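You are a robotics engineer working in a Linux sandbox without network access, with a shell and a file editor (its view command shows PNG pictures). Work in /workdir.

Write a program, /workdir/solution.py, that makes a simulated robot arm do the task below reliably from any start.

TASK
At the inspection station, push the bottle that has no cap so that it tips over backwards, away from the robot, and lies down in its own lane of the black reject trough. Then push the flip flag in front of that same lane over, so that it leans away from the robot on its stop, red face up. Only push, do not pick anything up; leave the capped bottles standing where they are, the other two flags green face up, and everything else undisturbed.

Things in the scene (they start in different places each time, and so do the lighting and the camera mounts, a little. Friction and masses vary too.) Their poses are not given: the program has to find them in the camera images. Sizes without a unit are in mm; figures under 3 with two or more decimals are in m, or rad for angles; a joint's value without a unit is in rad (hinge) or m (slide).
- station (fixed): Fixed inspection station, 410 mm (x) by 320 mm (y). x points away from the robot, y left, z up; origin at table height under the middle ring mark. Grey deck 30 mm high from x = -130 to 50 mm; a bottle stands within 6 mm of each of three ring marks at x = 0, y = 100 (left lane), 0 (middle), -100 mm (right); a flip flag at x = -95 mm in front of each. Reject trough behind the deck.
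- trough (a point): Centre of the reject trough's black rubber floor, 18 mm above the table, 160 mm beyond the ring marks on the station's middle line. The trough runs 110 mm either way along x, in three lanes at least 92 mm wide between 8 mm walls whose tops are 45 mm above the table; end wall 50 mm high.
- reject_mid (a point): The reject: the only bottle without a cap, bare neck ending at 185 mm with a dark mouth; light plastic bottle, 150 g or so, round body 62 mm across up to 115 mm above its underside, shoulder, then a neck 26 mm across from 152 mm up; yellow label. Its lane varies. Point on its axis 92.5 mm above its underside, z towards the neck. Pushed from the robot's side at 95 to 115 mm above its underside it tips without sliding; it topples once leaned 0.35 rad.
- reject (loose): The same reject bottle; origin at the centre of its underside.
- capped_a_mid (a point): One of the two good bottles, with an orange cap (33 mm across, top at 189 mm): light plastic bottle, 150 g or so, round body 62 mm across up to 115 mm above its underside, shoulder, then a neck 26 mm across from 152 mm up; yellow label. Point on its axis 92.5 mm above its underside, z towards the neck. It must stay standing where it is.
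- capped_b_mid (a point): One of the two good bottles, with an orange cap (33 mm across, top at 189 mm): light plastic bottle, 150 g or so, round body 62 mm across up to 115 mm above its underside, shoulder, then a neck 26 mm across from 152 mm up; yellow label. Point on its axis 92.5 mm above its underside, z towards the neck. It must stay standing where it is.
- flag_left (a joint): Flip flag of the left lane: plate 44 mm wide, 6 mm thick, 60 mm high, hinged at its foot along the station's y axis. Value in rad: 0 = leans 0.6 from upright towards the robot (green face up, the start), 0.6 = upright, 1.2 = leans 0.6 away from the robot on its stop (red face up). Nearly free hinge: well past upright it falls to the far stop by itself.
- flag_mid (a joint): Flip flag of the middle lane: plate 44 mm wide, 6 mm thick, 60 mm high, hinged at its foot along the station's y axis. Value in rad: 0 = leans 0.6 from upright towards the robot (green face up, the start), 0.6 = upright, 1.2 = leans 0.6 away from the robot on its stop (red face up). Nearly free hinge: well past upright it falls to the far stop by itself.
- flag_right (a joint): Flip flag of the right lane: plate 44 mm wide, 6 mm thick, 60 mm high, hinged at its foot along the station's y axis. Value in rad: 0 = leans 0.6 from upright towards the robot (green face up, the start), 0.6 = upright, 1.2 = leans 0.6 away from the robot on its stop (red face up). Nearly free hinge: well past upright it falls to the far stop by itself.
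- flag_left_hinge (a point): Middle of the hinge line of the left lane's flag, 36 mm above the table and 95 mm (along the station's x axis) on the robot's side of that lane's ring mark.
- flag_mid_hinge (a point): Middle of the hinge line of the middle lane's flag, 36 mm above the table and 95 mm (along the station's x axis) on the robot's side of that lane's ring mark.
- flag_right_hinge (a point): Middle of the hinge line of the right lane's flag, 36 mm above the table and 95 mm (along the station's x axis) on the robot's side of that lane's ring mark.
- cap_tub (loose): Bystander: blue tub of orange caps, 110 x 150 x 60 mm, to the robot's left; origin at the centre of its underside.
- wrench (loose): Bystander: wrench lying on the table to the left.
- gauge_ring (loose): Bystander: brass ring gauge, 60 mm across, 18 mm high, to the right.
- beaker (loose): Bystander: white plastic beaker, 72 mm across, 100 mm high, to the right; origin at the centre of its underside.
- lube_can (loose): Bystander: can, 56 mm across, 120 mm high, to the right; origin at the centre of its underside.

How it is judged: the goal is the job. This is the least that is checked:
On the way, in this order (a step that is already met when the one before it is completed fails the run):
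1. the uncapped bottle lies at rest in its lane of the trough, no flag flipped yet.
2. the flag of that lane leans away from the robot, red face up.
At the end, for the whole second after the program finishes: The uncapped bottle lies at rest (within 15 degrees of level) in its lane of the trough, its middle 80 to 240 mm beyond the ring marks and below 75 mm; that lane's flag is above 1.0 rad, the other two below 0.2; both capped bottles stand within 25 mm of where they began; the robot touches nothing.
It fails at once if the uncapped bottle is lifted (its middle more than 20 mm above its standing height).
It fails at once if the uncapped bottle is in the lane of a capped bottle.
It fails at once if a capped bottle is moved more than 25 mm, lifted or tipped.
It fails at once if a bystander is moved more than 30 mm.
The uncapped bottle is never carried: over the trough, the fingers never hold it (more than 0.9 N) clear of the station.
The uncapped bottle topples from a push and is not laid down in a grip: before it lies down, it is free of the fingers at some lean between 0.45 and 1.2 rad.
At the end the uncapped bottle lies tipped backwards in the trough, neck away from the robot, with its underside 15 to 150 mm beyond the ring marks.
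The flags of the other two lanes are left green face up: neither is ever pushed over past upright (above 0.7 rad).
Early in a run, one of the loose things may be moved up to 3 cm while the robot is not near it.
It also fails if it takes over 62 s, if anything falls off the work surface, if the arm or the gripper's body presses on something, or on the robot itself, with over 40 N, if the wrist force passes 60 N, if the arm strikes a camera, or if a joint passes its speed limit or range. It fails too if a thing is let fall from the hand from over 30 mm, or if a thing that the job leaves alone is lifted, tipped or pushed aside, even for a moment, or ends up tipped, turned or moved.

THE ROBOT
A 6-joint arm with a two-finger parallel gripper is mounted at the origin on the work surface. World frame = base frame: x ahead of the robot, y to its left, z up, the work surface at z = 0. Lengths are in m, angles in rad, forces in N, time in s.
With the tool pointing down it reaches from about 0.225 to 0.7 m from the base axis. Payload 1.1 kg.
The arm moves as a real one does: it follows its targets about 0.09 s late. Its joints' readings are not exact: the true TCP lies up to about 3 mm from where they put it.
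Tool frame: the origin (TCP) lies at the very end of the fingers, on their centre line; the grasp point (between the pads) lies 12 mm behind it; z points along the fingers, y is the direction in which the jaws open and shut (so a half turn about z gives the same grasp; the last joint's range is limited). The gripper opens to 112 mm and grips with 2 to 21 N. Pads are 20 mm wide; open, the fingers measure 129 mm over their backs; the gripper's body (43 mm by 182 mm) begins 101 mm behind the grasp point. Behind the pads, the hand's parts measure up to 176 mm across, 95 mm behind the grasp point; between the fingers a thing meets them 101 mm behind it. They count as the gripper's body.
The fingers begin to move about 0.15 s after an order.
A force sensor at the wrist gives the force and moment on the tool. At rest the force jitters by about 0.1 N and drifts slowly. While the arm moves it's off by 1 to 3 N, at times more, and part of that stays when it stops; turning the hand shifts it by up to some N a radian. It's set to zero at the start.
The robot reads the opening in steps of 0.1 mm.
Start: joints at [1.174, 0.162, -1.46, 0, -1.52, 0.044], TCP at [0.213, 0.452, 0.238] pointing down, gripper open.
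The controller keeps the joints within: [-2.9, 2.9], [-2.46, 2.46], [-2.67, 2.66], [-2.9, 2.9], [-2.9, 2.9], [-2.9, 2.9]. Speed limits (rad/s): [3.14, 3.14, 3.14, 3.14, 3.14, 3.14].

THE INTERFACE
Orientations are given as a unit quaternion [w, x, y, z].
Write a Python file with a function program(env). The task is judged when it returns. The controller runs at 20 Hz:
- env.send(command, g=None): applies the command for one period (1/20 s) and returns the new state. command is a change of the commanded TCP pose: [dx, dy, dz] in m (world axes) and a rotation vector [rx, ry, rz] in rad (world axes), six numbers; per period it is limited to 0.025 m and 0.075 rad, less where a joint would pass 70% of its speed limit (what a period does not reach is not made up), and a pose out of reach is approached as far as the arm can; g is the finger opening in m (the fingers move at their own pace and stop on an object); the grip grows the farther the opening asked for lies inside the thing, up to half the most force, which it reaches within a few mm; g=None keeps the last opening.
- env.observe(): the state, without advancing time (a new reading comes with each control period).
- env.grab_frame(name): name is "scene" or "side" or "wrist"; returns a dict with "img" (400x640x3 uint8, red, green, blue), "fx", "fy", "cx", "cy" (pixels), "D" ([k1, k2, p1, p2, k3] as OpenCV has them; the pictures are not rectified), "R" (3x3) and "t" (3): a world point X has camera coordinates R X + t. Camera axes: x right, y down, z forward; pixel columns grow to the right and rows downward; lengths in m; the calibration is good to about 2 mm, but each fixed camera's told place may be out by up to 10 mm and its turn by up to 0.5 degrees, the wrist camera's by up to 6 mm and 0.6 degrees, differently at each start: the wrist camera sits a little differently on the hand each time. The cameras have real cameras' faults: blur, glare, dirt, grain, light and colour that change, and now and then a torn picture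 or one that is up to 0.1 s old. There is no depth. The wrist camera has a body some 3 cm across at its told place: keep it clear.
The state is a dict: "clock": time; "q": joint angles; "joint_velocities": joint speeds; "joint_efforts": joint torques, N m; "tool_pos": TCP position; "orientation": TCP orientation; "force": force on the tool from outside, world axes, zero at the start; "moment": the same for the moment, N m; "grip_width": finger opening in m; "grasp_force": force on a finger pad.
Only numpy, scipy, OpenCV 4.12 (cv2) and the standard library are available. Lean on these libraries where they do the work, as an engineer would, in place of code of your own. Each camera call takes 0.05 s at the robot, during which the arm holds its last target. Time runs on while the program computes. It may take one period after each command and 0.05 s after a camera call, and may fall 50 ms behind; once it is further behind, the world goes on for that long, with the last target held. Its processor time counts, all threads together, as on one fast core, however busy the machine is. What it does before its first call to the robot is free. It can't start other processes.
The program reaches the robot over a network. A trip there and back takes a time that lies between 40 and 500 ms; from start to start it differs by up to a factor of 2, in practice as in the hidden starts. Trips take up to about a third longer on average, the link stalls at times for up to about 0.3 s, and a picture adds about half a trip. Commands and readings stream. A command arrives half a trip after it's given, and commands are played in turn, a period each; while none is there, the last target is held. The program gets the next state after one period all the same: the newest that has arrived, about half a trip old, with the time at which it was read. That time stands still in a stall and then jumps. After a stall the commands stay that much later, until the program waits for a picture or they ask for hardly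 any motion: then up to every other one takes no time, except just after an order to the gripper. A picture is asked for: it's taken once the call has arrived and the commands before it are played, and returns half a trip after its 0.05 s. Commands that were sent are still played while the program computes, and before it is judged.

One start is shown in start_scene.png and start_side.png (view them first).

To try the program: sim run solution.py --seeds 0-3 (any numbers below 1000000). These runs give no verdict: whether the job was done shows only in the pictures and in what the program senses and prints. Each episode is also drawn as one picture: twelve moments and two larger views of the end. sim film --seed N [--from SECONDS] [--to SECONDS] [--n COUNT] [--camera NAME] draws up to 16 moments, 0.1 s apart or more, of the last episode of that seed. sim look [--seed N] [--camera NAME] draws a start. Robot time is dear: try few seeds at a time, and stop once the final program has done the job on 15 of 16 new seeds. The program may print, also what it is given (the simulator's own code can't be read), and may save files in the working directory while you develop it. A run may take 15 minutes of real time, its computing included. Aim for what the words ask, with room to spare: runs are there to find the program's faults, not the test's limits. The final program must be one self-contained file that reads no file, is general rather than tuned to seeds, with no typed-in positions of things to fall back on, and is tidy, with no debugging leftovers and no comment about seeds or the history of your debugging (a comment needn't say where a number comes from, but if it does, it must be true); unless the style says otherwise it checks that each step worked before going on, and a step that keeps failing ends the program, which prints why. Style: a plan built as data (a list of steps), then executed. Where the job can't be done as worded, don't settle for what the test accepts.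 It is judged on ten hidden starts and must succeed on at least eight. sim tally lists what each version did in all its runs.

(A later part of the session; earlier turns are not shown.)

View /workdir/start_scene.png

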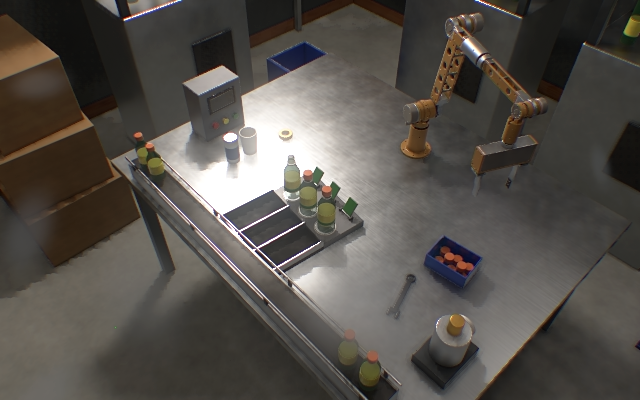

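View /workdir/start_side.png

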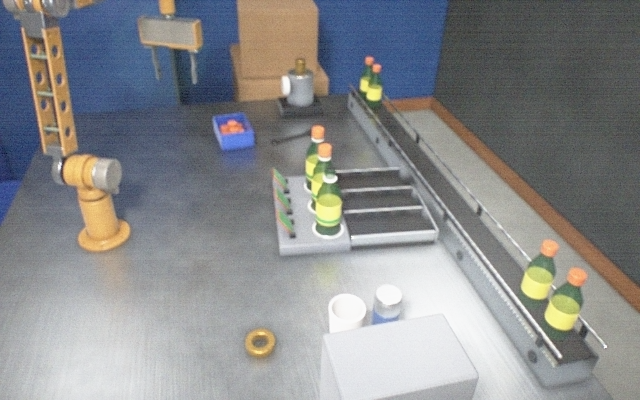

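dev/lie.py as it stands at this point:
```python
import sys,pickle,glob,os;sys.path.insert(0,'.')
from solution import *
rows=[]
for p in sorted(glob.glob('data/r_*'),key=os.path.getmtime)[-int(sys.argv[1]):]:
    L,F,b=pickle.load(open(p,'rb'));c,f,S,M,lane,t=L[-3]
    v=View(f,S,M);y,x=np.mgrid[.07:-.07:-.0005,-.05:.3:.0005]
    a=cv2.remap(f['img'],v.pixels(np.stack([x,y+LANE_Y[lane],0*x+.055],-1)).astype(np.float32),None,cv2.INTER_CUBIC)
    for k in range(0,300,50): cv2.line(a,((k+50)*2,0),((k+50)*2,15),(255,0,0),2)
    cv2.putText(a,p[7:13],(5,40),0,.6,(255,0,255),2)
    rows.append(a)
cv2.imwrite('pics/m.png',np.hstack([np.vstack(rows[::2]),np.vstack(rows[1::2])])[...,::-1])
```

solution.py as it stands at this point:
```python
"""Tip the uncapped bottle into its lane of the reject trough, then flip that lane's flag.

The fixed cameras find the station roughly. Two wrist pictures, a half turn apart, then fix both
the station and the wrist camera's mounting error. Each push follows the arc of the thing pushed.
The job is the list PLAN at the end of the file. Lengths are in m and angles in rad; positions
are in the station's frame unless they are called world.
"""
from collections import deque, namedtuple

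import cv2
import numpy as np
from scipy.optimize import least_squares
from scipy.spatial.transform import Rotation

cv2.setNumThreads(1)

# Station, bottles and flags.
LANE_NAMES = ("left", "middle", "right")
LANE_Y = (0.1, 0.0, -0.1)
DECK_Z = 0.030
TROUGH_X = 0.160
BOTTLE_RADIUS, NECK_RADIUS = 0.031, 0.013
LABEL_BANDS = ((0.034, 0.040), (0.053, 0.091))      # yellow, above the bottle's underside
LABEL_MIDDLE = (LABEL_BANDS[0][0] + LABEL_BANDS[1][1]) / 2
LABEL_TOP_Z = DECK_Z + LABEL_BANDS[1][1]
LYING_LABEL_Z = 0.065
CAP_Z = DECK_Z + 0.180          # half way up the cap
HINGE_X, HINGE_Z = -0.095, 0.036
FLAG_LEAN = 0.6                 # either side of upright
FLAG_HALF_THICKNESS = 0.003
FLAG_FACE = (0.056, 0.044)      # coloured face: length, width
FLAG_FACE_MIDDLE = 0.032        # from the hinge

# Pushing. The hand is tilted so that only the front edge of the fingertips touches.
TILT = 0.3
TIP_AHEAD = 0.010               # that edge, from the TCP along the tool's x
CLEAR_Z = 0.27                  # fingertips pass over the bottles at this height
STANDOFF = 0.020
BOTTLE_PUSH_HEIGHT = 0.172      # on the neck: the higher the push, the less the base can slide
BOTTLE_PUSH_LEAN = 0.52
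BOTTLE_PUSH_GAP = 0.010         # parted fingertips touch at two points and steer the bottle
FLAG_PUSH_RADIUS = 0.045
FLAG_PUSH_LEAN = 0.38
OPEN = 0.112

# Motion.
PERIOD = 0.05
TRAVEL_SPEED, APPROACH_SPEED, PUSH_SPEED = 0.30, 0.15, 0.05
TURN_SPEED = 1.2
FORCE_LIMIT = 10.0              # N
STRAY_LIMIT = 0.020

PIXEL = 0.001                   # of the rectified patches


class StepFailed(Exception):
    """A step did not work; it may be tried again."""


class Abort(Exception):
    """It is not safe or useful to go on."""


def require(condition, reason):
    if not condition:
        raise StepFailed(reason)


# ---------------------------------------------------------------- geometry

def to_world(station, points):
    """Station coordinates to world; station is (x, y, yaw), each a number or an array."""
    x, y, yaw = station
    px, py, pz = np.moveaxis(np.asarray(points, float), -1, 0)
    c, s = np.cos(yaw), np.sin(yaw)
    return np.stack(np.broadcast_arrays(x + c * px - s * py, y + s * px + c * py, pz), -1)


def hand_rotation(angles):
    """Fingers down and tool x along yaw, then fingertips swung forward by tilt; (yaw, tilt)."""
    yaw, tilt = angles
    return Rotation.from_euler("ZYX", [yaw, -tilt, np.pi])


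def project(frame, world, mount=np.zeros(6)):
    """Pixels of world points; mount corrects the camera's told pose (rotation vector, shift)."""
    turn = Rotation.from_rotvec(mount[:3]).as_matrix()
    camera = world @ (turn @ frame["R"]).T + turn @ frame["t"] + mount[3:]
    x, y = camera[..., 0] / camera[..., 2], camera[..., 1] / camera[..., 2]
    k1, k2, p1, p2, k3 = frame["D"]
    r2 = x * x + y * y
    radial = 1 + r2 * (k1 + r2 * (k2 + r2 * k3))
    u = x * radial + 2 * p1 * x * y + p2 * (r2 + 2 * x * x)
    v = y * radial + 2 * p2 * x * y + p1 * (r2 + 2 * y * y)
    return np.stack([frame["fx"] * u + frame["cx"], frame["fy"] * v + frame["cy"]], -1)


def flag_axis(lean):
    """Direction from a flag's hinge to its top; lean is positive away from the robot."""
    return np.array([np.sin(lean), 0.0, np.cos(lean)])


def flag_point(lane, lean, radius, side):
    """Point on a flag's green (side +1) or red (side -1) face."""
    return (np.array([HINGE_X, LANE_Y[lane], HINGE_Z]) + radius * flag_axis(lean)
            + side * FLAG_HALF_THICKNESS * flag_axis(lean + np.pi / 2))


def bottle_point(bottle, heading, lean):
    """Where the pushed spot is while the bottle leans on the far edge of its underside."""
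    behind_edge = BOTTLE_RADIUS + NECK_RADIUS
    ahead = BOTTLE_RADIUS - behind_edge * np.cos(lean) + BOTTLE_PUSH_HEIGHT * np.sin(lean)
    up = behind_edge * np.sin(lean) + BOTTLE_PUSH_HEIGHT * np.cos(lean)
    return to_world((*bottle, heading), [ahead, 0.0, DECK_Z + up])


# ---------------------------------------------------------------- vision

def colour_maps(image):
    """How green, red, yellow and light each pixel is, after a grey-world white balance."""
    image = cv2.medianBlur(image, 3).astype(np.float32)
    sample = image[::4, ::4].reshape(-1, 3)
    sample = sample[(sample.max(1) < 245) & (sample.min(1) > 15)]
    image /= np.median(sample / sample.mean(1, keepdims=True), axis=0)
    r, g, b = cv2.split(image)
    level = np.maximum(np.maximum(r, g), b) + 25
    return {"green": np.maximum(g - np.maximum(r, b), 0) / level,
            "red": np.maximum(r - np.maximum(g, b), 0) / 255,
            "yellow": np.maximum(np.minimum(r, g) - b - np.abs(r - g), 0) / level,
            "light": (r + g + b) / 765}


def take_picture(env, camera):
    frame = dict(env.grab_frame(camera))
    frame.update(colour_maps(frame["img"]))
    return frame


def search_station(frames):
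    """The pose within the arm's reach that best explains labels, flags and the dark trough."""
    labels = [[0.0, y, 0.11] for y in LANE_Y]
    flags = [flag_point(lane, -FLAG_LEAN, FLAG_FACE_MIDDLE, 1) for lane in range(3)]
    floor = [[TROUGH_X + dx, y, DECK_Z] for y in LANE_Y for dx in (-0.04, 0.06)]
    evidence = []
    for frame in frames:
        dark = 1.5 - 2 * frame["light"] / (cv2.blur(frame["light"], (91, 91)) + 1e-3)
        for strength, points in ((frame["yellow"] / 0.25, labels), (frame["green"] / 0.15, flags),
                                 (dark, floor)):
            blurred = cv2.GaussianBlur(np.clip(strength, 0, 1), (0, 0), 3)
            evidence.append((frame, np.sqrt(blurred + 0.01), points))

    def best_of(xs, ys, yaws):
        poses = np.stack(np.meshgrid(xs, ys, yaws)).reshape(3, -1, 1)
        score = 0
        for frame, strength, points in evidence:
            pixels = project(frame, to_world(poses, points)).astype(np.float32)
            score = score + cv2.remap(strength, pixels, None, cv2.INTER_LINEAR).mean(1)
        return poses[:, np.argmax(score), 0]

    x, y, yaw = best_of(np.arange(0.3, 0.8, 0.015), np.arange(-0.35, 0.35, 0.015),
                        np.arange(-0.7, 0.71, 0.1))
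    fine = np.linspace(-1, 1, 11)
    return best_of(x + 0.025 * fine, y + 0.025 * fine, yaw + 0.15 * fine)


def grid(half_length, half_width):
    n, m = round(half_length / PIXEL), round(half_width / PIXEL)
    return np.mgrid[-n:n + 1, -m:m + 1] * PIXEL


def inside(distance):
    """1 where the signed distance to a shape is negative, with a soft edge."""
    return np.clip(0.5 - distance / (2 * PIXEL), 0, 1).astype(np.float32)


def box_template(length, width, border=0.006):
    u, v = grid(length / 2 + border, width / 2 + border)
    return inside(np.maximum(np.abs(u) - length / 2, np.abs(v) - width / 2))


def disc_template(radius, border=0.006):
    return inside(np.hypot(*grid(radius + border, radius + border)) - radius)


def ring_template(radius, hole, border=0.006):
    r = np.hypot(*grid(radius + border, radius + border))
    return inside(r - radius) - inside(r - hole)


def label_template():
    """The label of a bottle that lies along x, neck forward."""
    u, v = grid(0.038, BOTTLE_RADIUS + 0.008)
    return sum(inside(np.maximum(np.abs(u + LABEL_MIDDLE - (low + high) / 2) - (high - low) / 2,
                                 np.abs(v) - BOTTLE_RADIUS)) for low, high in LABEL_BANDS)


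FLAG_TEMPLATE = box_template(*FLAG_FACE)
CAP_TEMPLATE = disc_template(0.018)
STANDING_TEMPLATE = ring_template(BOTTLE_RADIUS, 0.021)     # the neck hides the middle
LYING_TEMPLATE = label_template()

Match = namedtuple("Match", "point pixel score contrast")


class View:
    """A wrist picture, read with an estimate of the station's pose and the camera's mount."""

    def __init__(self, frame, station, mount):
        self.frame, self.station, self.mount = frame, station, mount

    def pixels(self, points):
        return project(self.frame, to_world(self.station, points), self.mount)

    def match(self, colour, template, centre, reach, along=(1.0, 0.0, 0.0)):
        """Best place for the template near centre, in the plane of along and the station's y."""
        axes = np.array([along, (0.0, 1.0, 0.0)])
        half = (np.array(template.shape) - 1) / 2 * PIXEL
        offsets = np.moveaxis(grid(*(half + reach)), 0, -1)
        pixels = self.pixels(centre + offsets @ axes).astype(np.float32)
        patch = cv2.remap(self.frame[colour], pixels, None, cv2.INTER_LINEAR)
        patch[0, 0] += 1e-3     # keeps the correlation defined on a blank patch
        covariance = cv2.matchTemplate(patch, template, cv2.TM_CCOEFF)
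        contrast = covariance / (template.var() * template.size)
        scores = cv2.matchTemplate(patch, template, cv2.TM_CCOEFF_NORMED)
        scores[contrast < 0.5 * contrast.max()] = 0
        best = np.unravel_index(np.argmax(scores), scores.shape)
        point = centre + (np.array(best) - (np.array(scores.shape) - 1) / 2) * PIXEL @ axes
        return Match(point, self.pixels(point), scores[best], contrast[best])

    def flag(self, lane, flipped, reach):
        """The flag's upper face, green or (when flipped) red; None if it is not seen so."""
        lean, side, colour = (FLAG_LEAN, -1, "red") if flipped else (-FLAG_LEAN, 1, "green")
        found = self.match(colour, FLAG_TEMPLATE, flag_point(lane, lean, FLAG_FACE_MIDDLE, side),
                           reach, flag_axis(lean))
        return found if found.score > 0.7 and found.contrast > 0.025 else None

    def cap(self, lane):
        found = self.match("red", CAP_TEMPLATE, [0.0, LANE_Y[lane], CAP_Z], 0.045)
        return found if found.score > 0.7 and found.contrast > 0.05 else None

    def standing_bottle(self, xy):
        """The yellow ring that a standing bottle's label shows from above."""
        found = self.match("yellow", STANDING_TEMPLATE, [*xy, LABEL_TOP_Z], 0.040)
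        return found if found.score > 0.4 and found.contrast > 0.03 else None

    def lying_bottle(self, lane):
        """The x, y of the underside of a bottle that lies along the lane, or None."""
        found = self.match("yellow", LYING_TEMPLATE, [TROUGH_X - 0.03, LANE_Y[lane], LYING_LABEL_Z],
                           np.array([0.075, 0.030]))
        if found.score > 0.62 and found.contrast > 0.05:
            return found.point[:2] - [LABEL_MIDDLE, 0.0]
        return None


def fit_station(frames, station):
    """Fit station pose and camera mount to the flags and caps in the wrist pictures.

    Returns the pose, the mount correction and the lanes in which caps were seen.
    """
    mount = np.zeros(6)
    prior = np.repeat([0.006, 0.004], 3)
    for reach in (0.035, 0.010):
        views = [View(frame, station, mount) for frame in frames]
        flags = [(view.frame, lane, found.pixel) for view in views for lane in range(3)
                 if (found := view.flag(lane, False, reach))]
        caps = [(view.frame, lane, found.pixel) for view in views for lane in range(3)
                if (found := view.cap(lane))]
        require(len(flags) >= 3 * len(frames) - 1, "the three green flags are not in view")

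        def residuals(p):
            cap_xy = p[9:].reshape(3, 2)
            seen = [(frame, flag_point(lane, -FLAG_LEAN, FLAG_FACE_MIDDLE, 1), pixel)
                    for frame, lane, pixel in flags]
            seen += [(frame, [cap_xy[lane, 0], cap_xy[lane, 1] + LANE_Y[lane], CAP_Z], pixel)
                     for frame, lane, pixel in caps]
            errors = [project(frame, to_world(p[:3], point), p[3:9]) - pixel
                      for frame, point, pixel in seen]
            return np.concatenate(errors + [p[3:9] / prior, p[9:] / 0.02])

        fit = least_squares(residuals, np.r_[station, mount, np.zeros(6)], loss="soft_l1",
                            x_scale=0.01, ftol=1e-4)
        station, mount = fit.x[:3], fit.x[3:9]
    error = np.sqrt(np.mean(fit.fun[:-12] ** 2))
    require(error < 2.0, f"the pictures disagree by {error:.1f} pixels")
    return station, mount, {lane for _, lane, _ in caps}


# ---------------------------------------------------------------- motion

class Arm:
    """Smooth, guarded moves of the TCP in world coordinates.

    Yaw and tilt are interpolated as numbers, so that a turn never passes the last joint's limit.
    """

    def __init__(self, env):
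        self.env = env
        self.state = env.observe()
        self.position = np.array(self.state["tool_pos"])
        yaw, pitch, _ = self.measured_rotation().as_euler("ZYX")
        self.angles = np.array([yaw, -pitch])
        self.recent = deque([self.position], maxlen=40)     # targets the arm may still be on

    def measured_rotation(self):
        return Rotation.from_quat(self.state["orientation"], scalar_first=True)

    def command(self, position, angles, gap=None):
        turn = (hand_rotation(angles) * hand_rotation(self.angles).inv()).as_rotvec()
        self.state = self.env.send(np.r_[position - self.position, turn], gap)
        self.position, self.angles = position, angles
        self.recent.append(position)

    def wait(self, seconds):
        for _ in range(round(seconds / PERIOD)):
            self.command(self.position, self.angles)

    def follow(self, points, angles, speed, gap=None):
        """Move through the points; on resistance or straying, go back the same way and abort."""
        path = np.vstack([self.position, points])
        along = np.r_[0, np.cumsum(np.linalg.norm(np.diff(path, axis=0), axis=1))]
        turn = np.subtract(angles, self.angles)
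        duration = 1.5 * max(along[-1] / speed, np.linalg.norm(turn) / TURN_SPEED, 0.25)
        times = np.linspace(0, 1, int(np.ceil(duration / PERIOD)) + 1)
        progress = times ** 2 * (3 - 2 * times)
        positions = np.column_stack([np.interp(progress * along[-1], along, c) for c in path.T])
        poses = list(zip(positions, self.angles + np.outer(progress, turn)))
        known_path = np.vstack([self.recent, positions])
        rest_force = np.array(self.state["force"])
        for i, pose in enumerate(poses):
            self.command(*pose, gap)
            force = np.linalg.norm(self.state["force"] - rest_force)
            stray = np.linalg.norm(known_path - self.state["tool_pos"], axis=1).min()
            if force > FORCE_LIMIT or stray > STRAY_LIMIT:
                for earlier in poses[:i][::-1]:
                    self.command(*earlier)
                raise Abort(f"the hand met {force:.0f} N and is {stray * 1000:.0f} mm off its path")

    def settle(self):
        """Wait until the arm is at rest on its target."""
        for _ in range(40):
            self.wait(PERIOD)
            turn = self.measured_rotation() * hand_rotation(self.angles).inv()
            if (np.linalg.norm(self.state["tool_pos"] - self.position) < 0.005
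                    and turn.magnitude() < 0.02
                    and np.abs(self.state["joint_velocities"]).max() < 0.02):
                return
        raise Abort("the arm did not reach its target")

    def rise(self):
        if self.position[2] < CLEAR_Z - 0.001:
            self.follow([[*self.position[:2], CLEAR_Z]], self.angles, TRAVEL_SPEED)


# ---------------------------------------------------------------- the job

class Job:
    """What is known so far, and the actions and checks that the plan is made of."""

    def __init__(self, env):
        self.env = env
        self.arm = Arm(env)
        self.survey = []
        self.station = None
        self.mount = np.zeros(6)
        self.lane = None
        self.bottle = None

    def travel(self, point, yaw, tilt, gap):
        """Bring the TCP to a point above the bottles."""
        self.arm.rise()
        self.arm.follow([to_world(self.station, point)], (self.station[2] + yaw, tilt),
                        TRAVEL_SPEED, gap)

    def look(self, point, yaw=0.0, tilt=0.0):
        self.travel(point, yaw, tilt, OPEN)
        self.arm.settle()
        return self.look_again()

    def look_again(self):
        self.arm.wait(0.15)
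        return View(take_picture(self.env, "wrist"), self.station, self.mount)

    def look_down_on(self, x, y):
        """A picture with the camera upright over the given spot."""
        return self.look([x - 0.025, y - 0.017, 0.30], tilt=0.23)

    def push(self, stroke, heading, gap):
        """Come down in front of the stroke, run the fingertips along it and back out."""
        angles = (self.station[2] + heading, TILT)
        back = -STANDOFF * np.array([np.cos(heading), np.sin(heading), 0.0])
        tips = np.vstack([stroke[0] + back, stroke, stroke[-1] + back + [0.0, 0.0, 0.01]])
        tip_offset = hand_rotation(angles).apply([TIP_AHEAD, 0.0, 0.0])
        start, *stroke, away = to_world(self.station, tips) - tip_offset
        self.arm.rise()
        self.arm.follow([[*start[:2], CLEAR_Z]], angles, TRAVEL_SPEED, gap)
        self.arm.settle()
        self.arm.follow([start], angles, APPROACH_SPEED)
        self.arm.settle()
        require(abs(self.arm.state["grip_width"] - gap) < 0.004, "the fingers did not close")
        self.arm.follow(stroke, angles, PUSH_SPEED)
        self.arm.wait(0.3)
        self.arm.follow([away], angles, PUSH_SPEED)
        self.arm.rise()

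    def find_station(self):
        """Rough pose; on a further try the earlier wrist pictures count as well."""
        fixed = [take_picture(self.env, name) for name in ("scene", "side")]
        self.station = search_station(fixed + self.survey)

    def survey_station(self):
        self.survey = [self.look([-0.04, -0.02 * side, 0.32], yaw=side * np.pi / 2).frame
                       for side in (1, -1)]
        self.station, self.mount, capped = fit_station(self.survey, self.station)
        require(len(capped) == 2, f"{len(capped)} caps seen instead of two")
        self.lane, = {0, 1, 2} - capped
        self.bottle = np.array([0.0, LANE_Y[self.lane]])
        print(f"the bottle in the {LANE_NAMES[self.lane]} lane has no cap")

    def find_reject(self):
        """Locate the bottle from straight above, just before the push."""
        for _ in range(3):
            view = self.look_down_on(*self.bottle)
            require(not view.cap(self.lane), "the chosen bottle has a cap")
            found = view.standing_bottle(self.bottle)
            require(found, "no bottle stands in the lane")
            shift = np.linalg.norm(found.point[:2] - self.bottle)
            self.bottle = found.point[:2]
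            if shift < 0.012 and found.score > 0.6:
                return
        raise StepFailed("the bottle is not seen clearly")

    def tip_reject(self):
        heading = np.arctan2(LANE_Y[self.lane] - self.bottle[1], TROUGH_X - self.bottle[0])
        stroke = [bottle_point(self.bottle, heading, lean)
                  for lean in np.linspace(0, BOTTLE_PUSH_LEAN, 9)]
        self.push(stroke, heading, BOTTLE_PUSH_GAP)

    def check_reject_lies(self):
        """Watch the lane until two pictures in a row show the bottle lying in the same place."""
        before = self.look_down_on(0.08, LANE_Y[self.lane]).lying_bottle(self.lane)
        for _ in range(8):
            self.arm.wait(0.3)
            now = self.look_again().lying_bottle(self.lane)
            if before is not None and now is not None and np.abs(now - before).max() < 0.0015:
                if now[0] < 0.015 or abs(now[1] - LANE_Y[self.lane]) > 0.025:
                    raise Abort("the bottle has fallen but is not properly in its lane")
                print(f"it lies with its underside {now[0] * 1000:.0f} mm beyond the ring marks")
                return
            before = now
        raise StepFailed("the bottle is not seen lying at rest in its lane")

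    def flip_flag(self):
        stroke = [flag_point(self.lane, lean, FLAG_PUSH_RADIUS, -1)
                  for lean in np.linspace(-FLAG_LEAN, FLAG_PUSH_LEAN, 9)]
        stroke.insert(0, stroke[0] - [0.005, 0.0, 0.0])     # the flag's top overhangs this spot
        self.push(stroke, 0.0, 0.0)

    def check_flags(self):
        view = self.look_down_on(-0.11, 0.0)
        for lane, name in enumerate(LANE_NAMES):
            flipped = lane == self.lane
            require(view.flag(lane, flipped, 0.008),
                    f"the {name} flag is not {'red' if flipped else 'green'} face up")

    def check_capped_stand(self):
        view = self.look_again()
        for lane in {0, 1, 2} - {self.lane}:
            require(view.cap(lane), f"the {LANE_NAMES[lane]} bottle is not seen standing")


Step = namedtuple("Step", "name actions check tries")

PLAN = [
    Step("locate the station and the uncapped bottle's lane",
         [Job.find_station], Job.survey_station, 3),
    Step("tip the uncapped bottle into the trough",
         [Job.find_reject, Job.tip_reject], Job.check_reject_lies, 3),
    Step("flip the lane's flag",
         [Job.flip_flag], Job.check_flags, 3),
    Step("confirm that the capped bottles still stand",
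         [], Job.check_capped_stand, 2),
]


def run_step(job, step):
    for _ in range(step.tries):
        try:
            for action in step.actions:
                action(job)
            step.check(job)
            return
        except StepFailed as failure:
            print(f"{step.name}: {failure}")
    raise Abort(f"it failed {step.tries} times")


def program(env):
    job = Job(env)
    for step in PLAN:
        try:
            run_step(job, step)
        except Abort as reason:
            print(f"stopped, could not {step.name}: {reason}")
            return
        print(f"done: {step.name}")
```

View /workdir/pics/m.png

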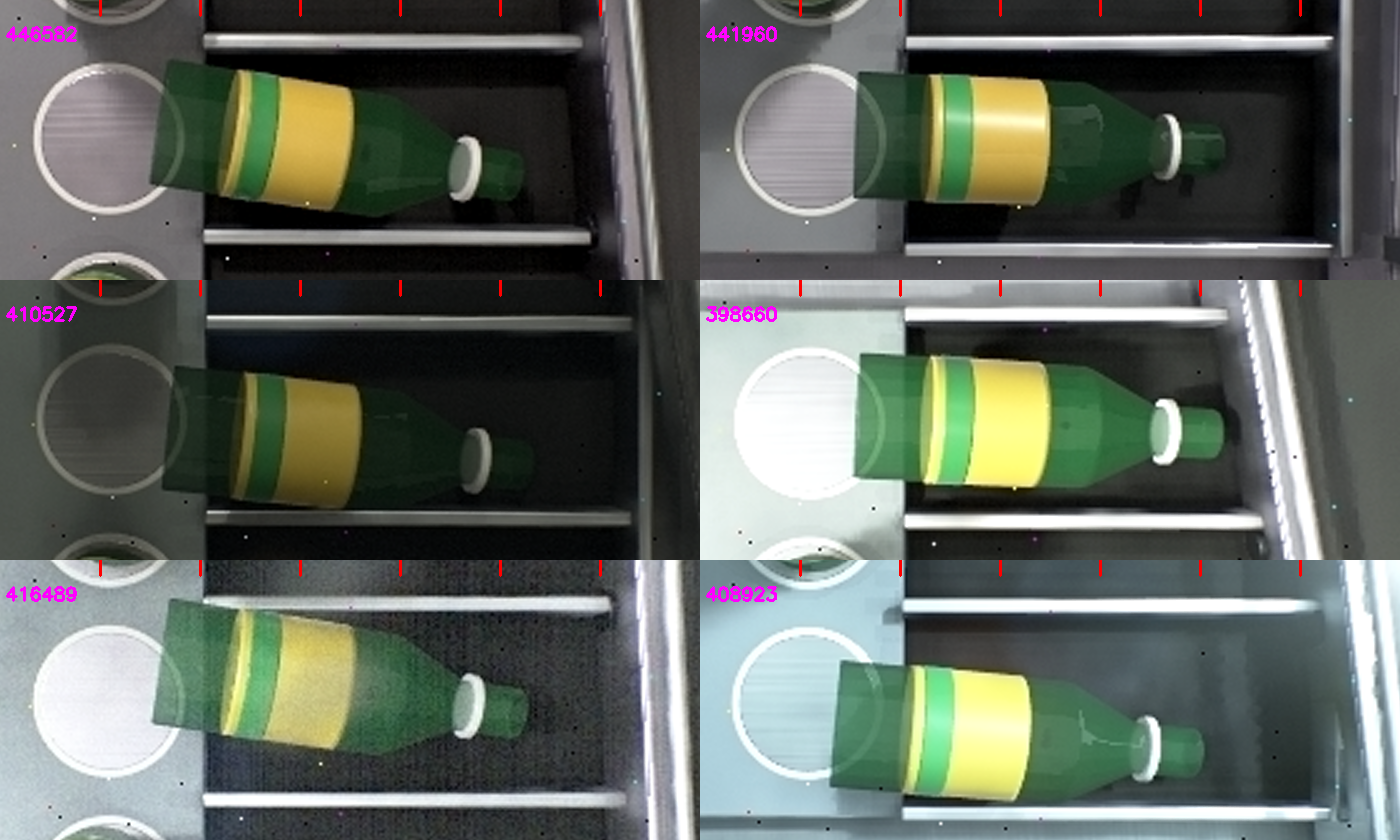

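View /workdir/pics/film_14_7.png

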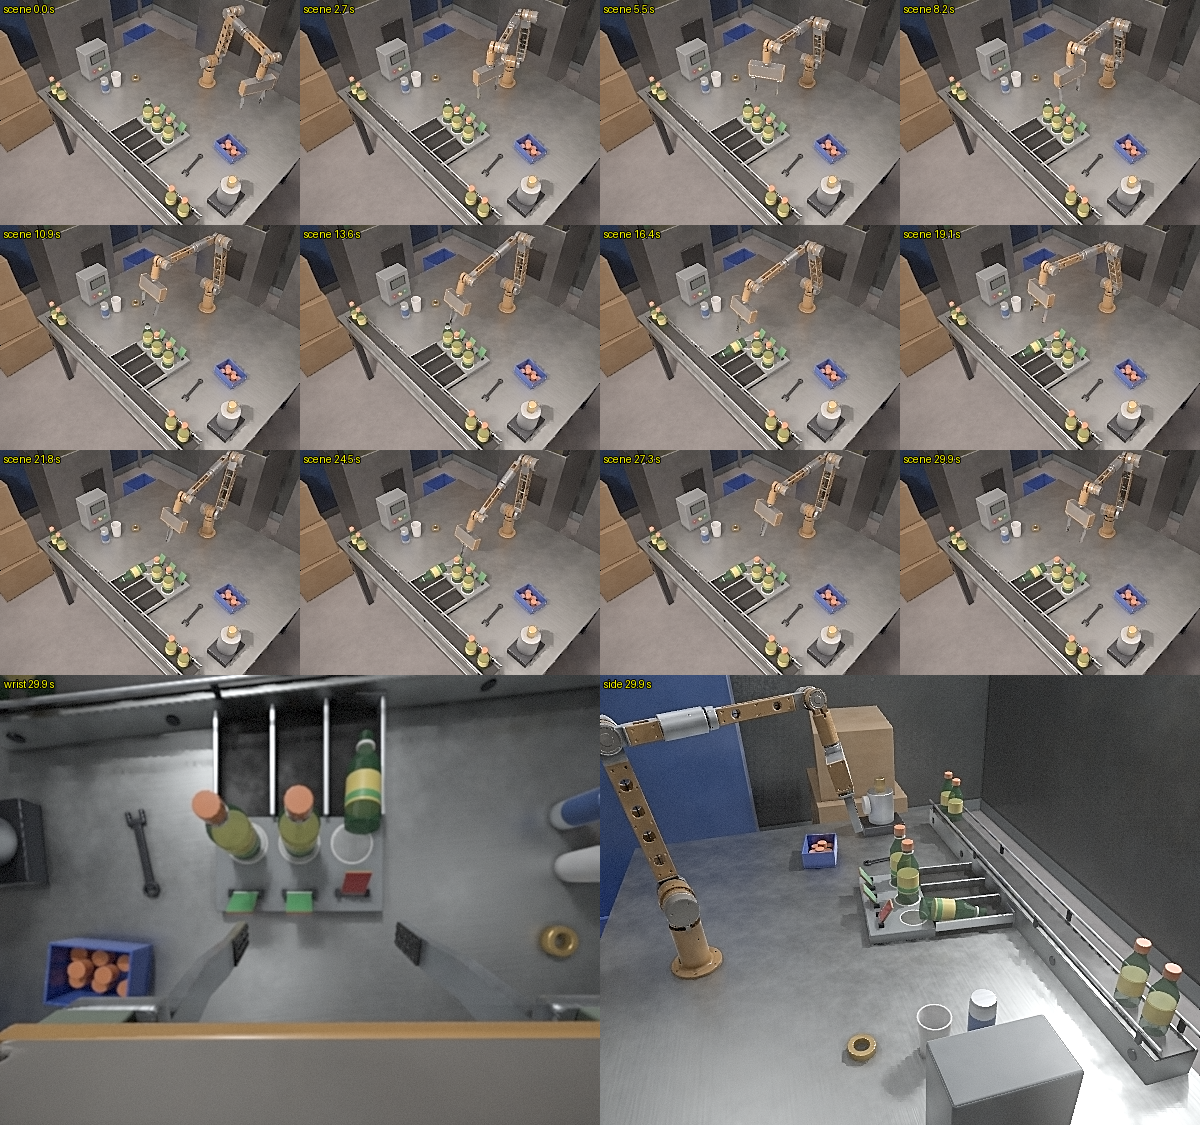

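```bash
cd /workdir; cp solution.py dev/v_neck_only.py; python3 - <<'E'
s=open('solution.py').read()
def rep(a,b):
    global s
    assert a in s,a
    s=s.replace(a,b)
rep('''TILT = 0.3
''','''TILT = 0.3
SLIDE_TILT = 0.6                # keeps the gripper's body back from the capped bottles
''')
rep('''BOTTLE_PUSH_HEIGHT = 0.172 ''','''SLIDE_HEIGHT = 0.050            # pushed this low, the bottle slides and does not tip
SLIDE_TO_X = 0.024              # there its far rim just overhangs the deck's edge
BOTTLE_PUSH_HEIGHT = 0.172 ''')
rep('def push(self, stroke, heading, gap):','def push(self, stroke, heading, gap, tilt=TILT):')
rep('(self.station[2] + heading, TILT)','(self.station[2] + heading, tilt)')
rep('''    def tip_reject(self):
        heading = np.arctan2(LANE_Y[self.lane] - self.bottle[1], TROUGH_X - self.bottle[0])
''','''    def heading_to_lane(self):
        return np.arctan2(LANE_Y[self.lane] - self.bottle[1], TROUGH_X - self.bottle[0])

    def slide_reject(self):
        """Bring it to the deck's edge, so that its foot follows it into the trough."""
        heading = self.heading_to_lane()
        distance = max(SLIDE_TO_X - self.bottle[0], 0.0) / np.cos(heading)
        stroke = to_world((*self.bottle, heading), [[ahead - BOTTLE_RADIUS, 0.0, DECK_Z + SLIDE_HEIGHT]
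                                                    for ahead in (0.0, distance)])
        self.push(stroke, heading, BOTTLE_PUSH_GAP, SLIDE_TILT)
        self.bottle = self.bottle + (stroke[1] - stroke[0])[:2]

    def check_reject_at_edge(self):
        self.find_reject()
        require(self.bottle[0] > SLIDE_TO_X - 0.012, "the bottle is still short of the edge")

    def tip_reject(self):
        heading = self.heading_to_lane()
''')
rep('''    Step("tip the''','''    Step("slide the uncapped bottle to the deck's edge",
         [Job.find_reject, Job.slide_reject], Job.check_reject_at_edge, 2),
    Step("tip the''')
open('solution.py','w').write(s)
E
cat solution.py dev/tail.py > dev/logged.py; sim run dev/logged.py --seeds 4-7 | grep -v -e green -e 'red (' ; python3 dev/lie.py 4
```

View /workdir/pics/m.png

```text
seed 4: ran (39.64 s, 0.28 s of it while the program computed)
  peaks (forces smoothed over 0.04 s; joint_speed as a share of its limit): {'wrist_N': 1.84, 'joint_speed': 0.53}
  printed:
    the bottle in the left lane has no cap
    done: locate the station and the uncapped bottle's lane
        yellow (75, 75) [  2.  98. 121.] 0.9 0.22
        yellow (75, 75) [ 23.  97. 121.] 0.9 0.23
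    done: slide the uncapped bottle to the deck's edge
        yellow (75, 75) [ 23.  97. 121.] 0.9 0.23
        yellow (77, 79) [118.  96.  65.] 0.87 0.26
        yellow (77, 79) [118.  96.  65.] 0.87 0.27
    it lies with its underside 56 mm beyond the ring marks
    done: tip the uncapped bottle into the trough
    done: flip the lane's flag
    done: confirm that the capped bottles still stand
    398660 [ 0.618   0.0047 -0.1573] [-0.0001 -0.0011 -0.0004  0.0009 -0.001   0.0035] [0.023  0.0973] [0.1, 0.3, 4.5, 9.1, 11.8, 19.5, 20.4, 28.1, 28.7, 38.0, 38.3]
seed 5: ran (38.27 s, 0.23 s of it while the program computed)
  peaks (forces smoothed over 0.04 s; joint_speed as a share of its limit): {'wrist_N': 2.18, 'joint_speed': 0.52}
  printed:
    the bottle in the middle lane has no cap
    done: locate the station and the uncapped bottle's lane
        yellow (75, 75) [ -4.   4. 121.] 0.94 0.38
        yellow (75, 75) [ 24.   2. 121.] 0.93 0.36
    done: slide the uncapped bottle to the deck's edge
        yellow (75, 75) [ 24.   2. 121.] 0.93 0.36
        yellow (77, 79) [128.   3.  65.] 0.86 0.28
        yellow (77, 79) [129.   3.  65.] 0.87 0.29
    it lies with its underside 66 mm beyond the ring marks
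    done: tip the uncapped bottle into the trough
    done: flip the lane's flag
    done: confirm that the capped bottles still stand
    446582 [ 0.6093  0.0692 -0.0852] [ 0.0041  0.0002 -0.0003  0.0027 -0.0024  0.0009] [0.024  0.0023] [0.1, 0.2, 4.0, 8.4, 11.0, 18.7, 19.5, 27.1, 27.7, 36.7, 37.0]
seed 6: ran (39.69 s, 0.22 s of it while the program computed)
  peaks (forces smoothed over 0.04 s; joint_speed as a share of its limit): {'wrist_N': 2.0, 'joint_speed': 0.51}
  printed:
    the bottle in the middle lane has no cap
    done: locate the station and the uncapped bottle's lane
        yellow (75, 75) [  3.  -4. 121.] 0.88 0.19
        yellow (75, 75) [ 23.  -5. 121.] 0.87 0.19
    done: slide the uncapped bottle to the deck's edge
        yellow (75, 75) [ 23.  -5. 121.] 0.87 0.18
        yellow (77, 79) [133.   3.  65.] 0.93 0.31
        yellow (77, 79) [133.   2.  65.] 0.93 0.31
    it lies with its underside 70 mm beyond the ring marks
    done: tip the uncapped bottle into the trough
    done: flip the lane's flag
    done: confirm that the capped bottles still stand
    416489 [ 0.5934 -0.0326 -0.0429] [ 0.003  -0.0015 -0.0005  0.0029  0.004  -0.0027] [ 0.023  -0.0055] [0.1, 0.2, 4.6, 9.1, 11.8, 19.8, 20.6, 28.5, 29.1, 38.1, 38.4]
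seed 7: ran (38.81 s, 0.21 s of it while the program computed)
  peaks (forces smoothed over 0.04 s; joint_speed as a share of its limit): {'wrist_N': 3.03, 'joint_speed': 0.51}
  printed:
    the bottle in the right lane has no cap
    done: locate the station and the uncapped bottle's lane
        yellow (75, 75) [  -3. -101.  121.] 0.97 0.32
        yellow (75, 75) [  22. -102.  121.] 0.98 0.33
    done: slide the uncapped bottle to the deck's edge
        yellow (75, 75) [  22. -102.  121.] 0.97 0.33
        yellow (77, 79) [133. -88.  65.] 0.84 0.19
        yellow (77, 79) [134. -87.  65.] 0.85 0.19
    it lies with its underside 72 mm beyond the ring marks
    done: tip the uncapped bottle into the trough
    done: flip the lane's flag
    done: confirm that the capped bottles still stand
    408923 [ 0.5983  0.0895 -0.1003] [-0.0016 -0.0005 -0.0001  0.      0.0017 -0.0007] [ 0.022  -0.1018] [0.1, 0.2, 3.9, 8.3, 10.9, 19.0, 19.8, 27.6, 28.2, 37.2, 37.5]
seed 4 drawn, picture: /workdir/pics/film_18_4.png
seed 5 drawn, picture: /workdir/pics/film_18_5.png
seed 6 drawn, picture: /workdir/pics/film_18_6.png
seed 7 drawn, picture: /workdir/pics/film_18_7.png
4 run
```

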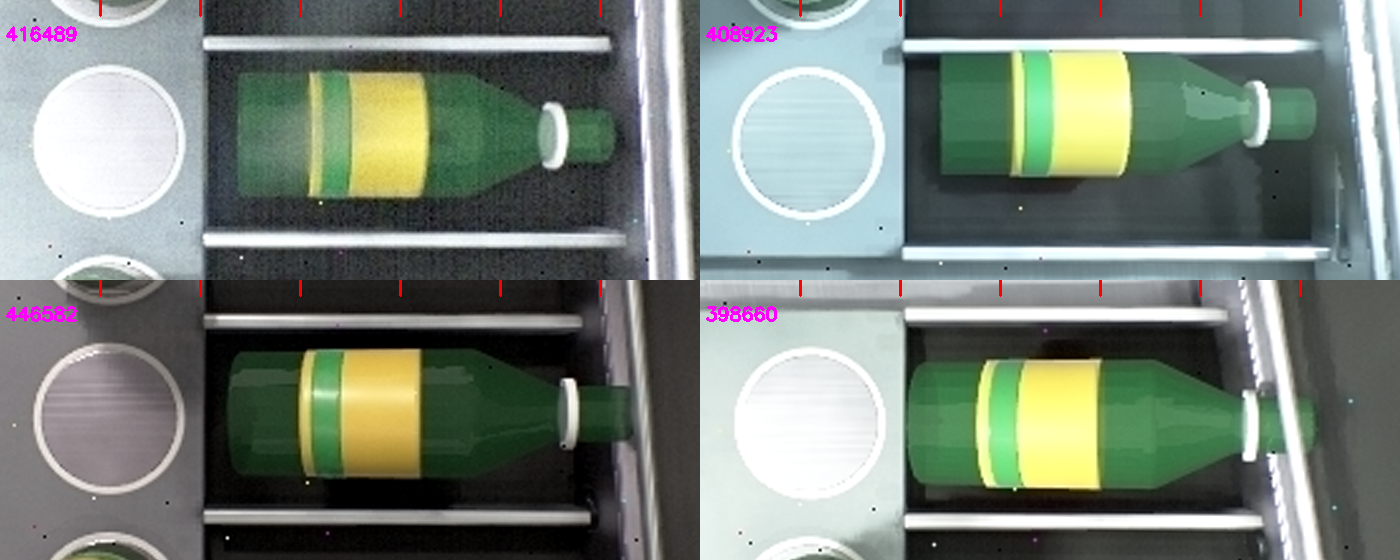

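```bash
cd /workdir; python3 -c "
import cv2,numpy as np
a=[cv2.resize(cv2.imread(f'pics/film_18_{s}.png')[800:1020,800:1150],None,fx=2.6,fy=2.6,interpolation=cv2.INTER_CUBIC) for s in (4,5)]
cv2.imwrite('pics/m2.png',np.hstack(a))"
cat > dev/conv.py <<'E'
import sys,pickle,glob,os;sys.path.insert(0,'.')
from solution import *
rows=[]
for k in ('398660','446582','399646','437870'):
    L,F,b=pickle.load(open(f'data/r_{k}.pkl','rb'));c,f,S,M,lane,t=L[-3];print(S)
    rows.append(cv2.resize(f['img'][:260,120:520],None,fx=2,fy=2))
cv2.imwrite('pics/m.png',np.hstack([np.vstack(rows[::2]),np.vstack(rows[1::2])])[...,::-1])
E
python3 dev/conv.py
```

View /workdir/pics/m2.png

View /workdir/pics/m.png

```text
[ 0.61800586  0.00472624 -0.15734368]
[ 0.6093345   0.06916184 -0.08518671]
[ 0.59908034 -0.04877404 -0.18422499]
[0.59212632 0.10003416 0.18074116]
```

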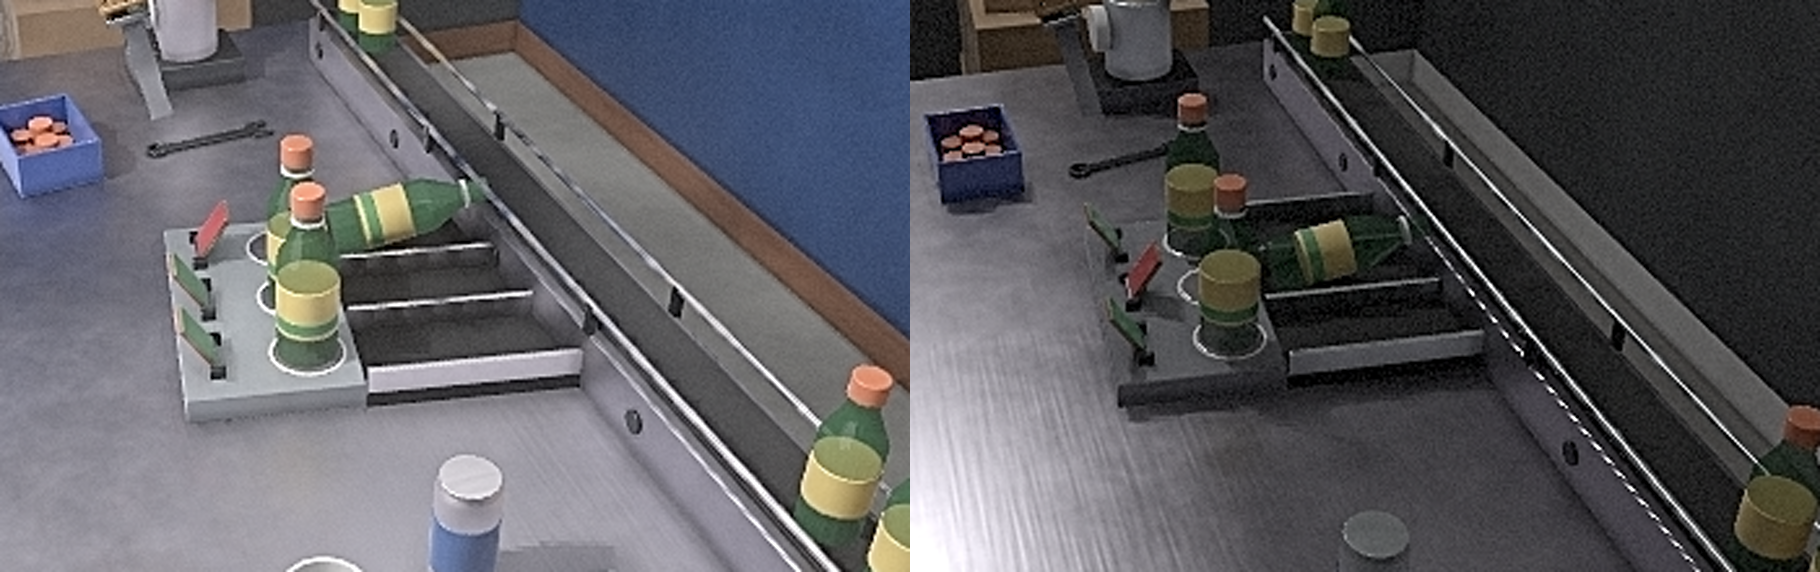

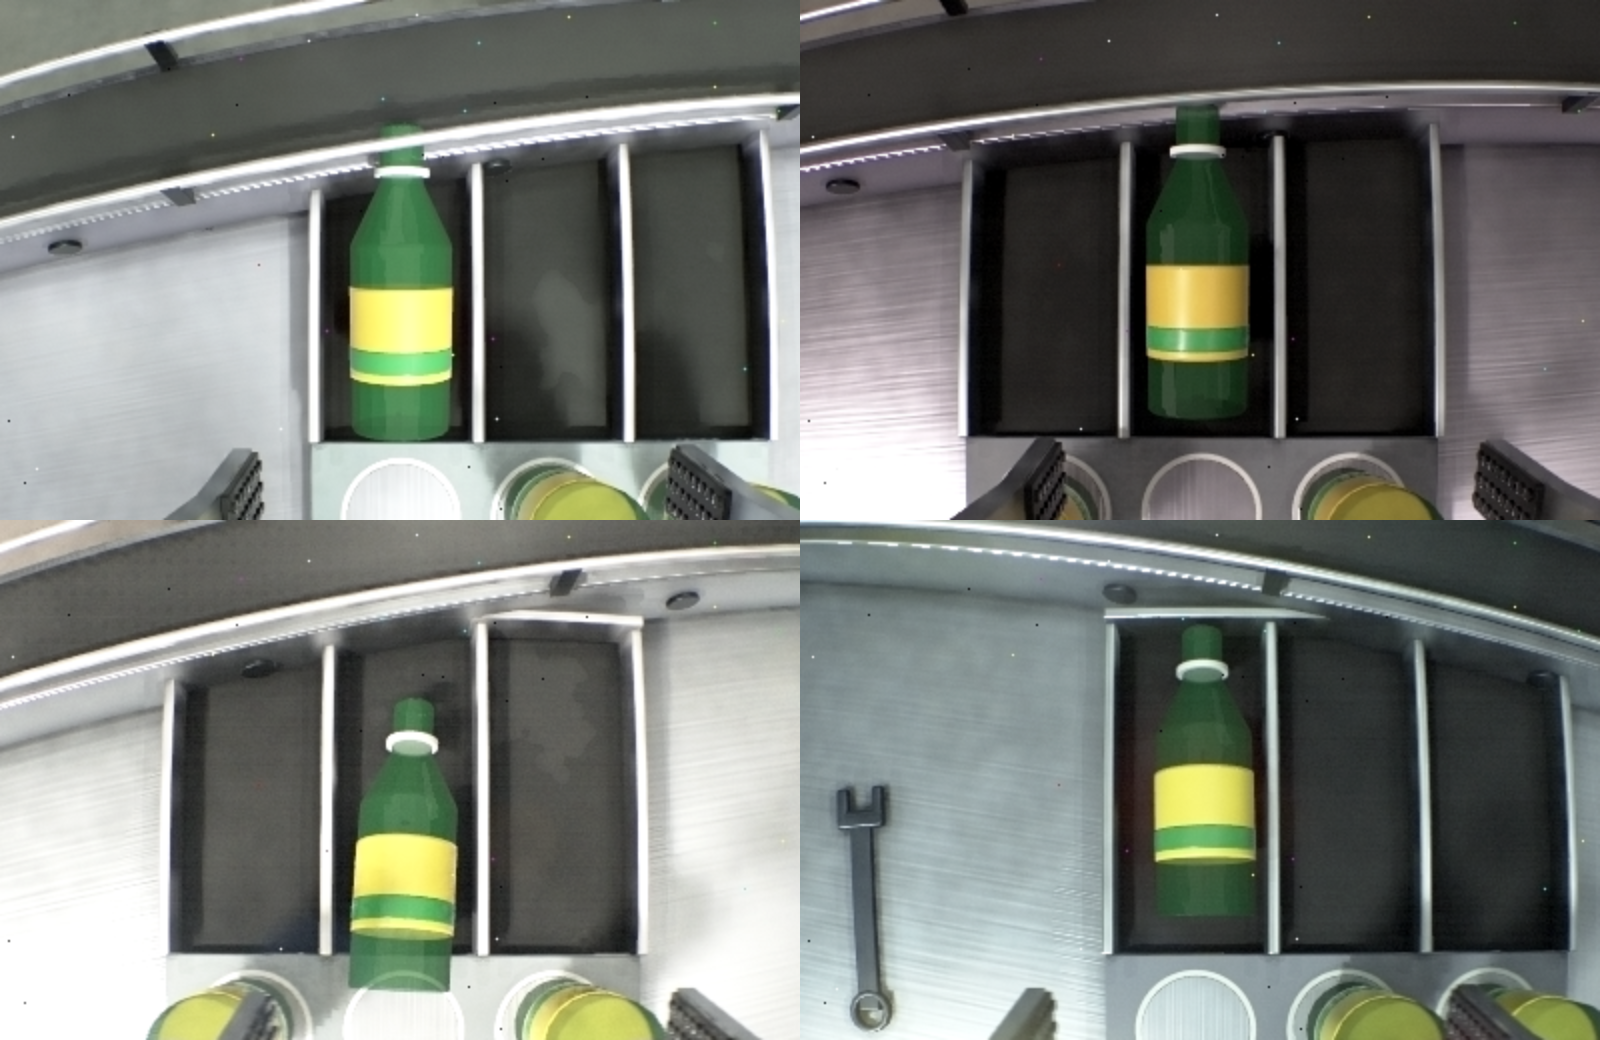

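```bash
cd /workdir; sim film --seed 1 --from 14.4 --to 16.8 --n 16 --camera side; cat > dev/wall.py <<'E'
import sys,pickle,glob,os;sys.path.insert(0,'.')
from solution import *
rows=[]
for p in sorted(glob.glob('data/r_*')):
    L,F,b=pickle.load(open(p,'rb'));_,_,S,M,lane,t=L[-3];row=[]
    for i in (2,3,4):
        f=L[i][1];v=View(f,S,M);y,x=np.mgrid[.18:-.18:-.001,.1:.32:.001]
        a=cv2.remap(f['img'],v.pixels(np.stack([x,y,0*x+.045],-1)).astype(np.float32),None,cv2.INTER_CUBIC)
        for k in (100,150,170): cv2.line(a,(k,0),(k,10),(255,0,0),1)
        row.append(a)
    rows.append(np.vstack(row))
cv2.imwrite('pics/m.png',np.hstack(rows)[...,::-1])
E
python3 dev/wall.py
```

View /workdir/pics/m.png

View /workdir/pics/part_7_1.png

```text
picture: /workdir/pics/part_7_1.png
```

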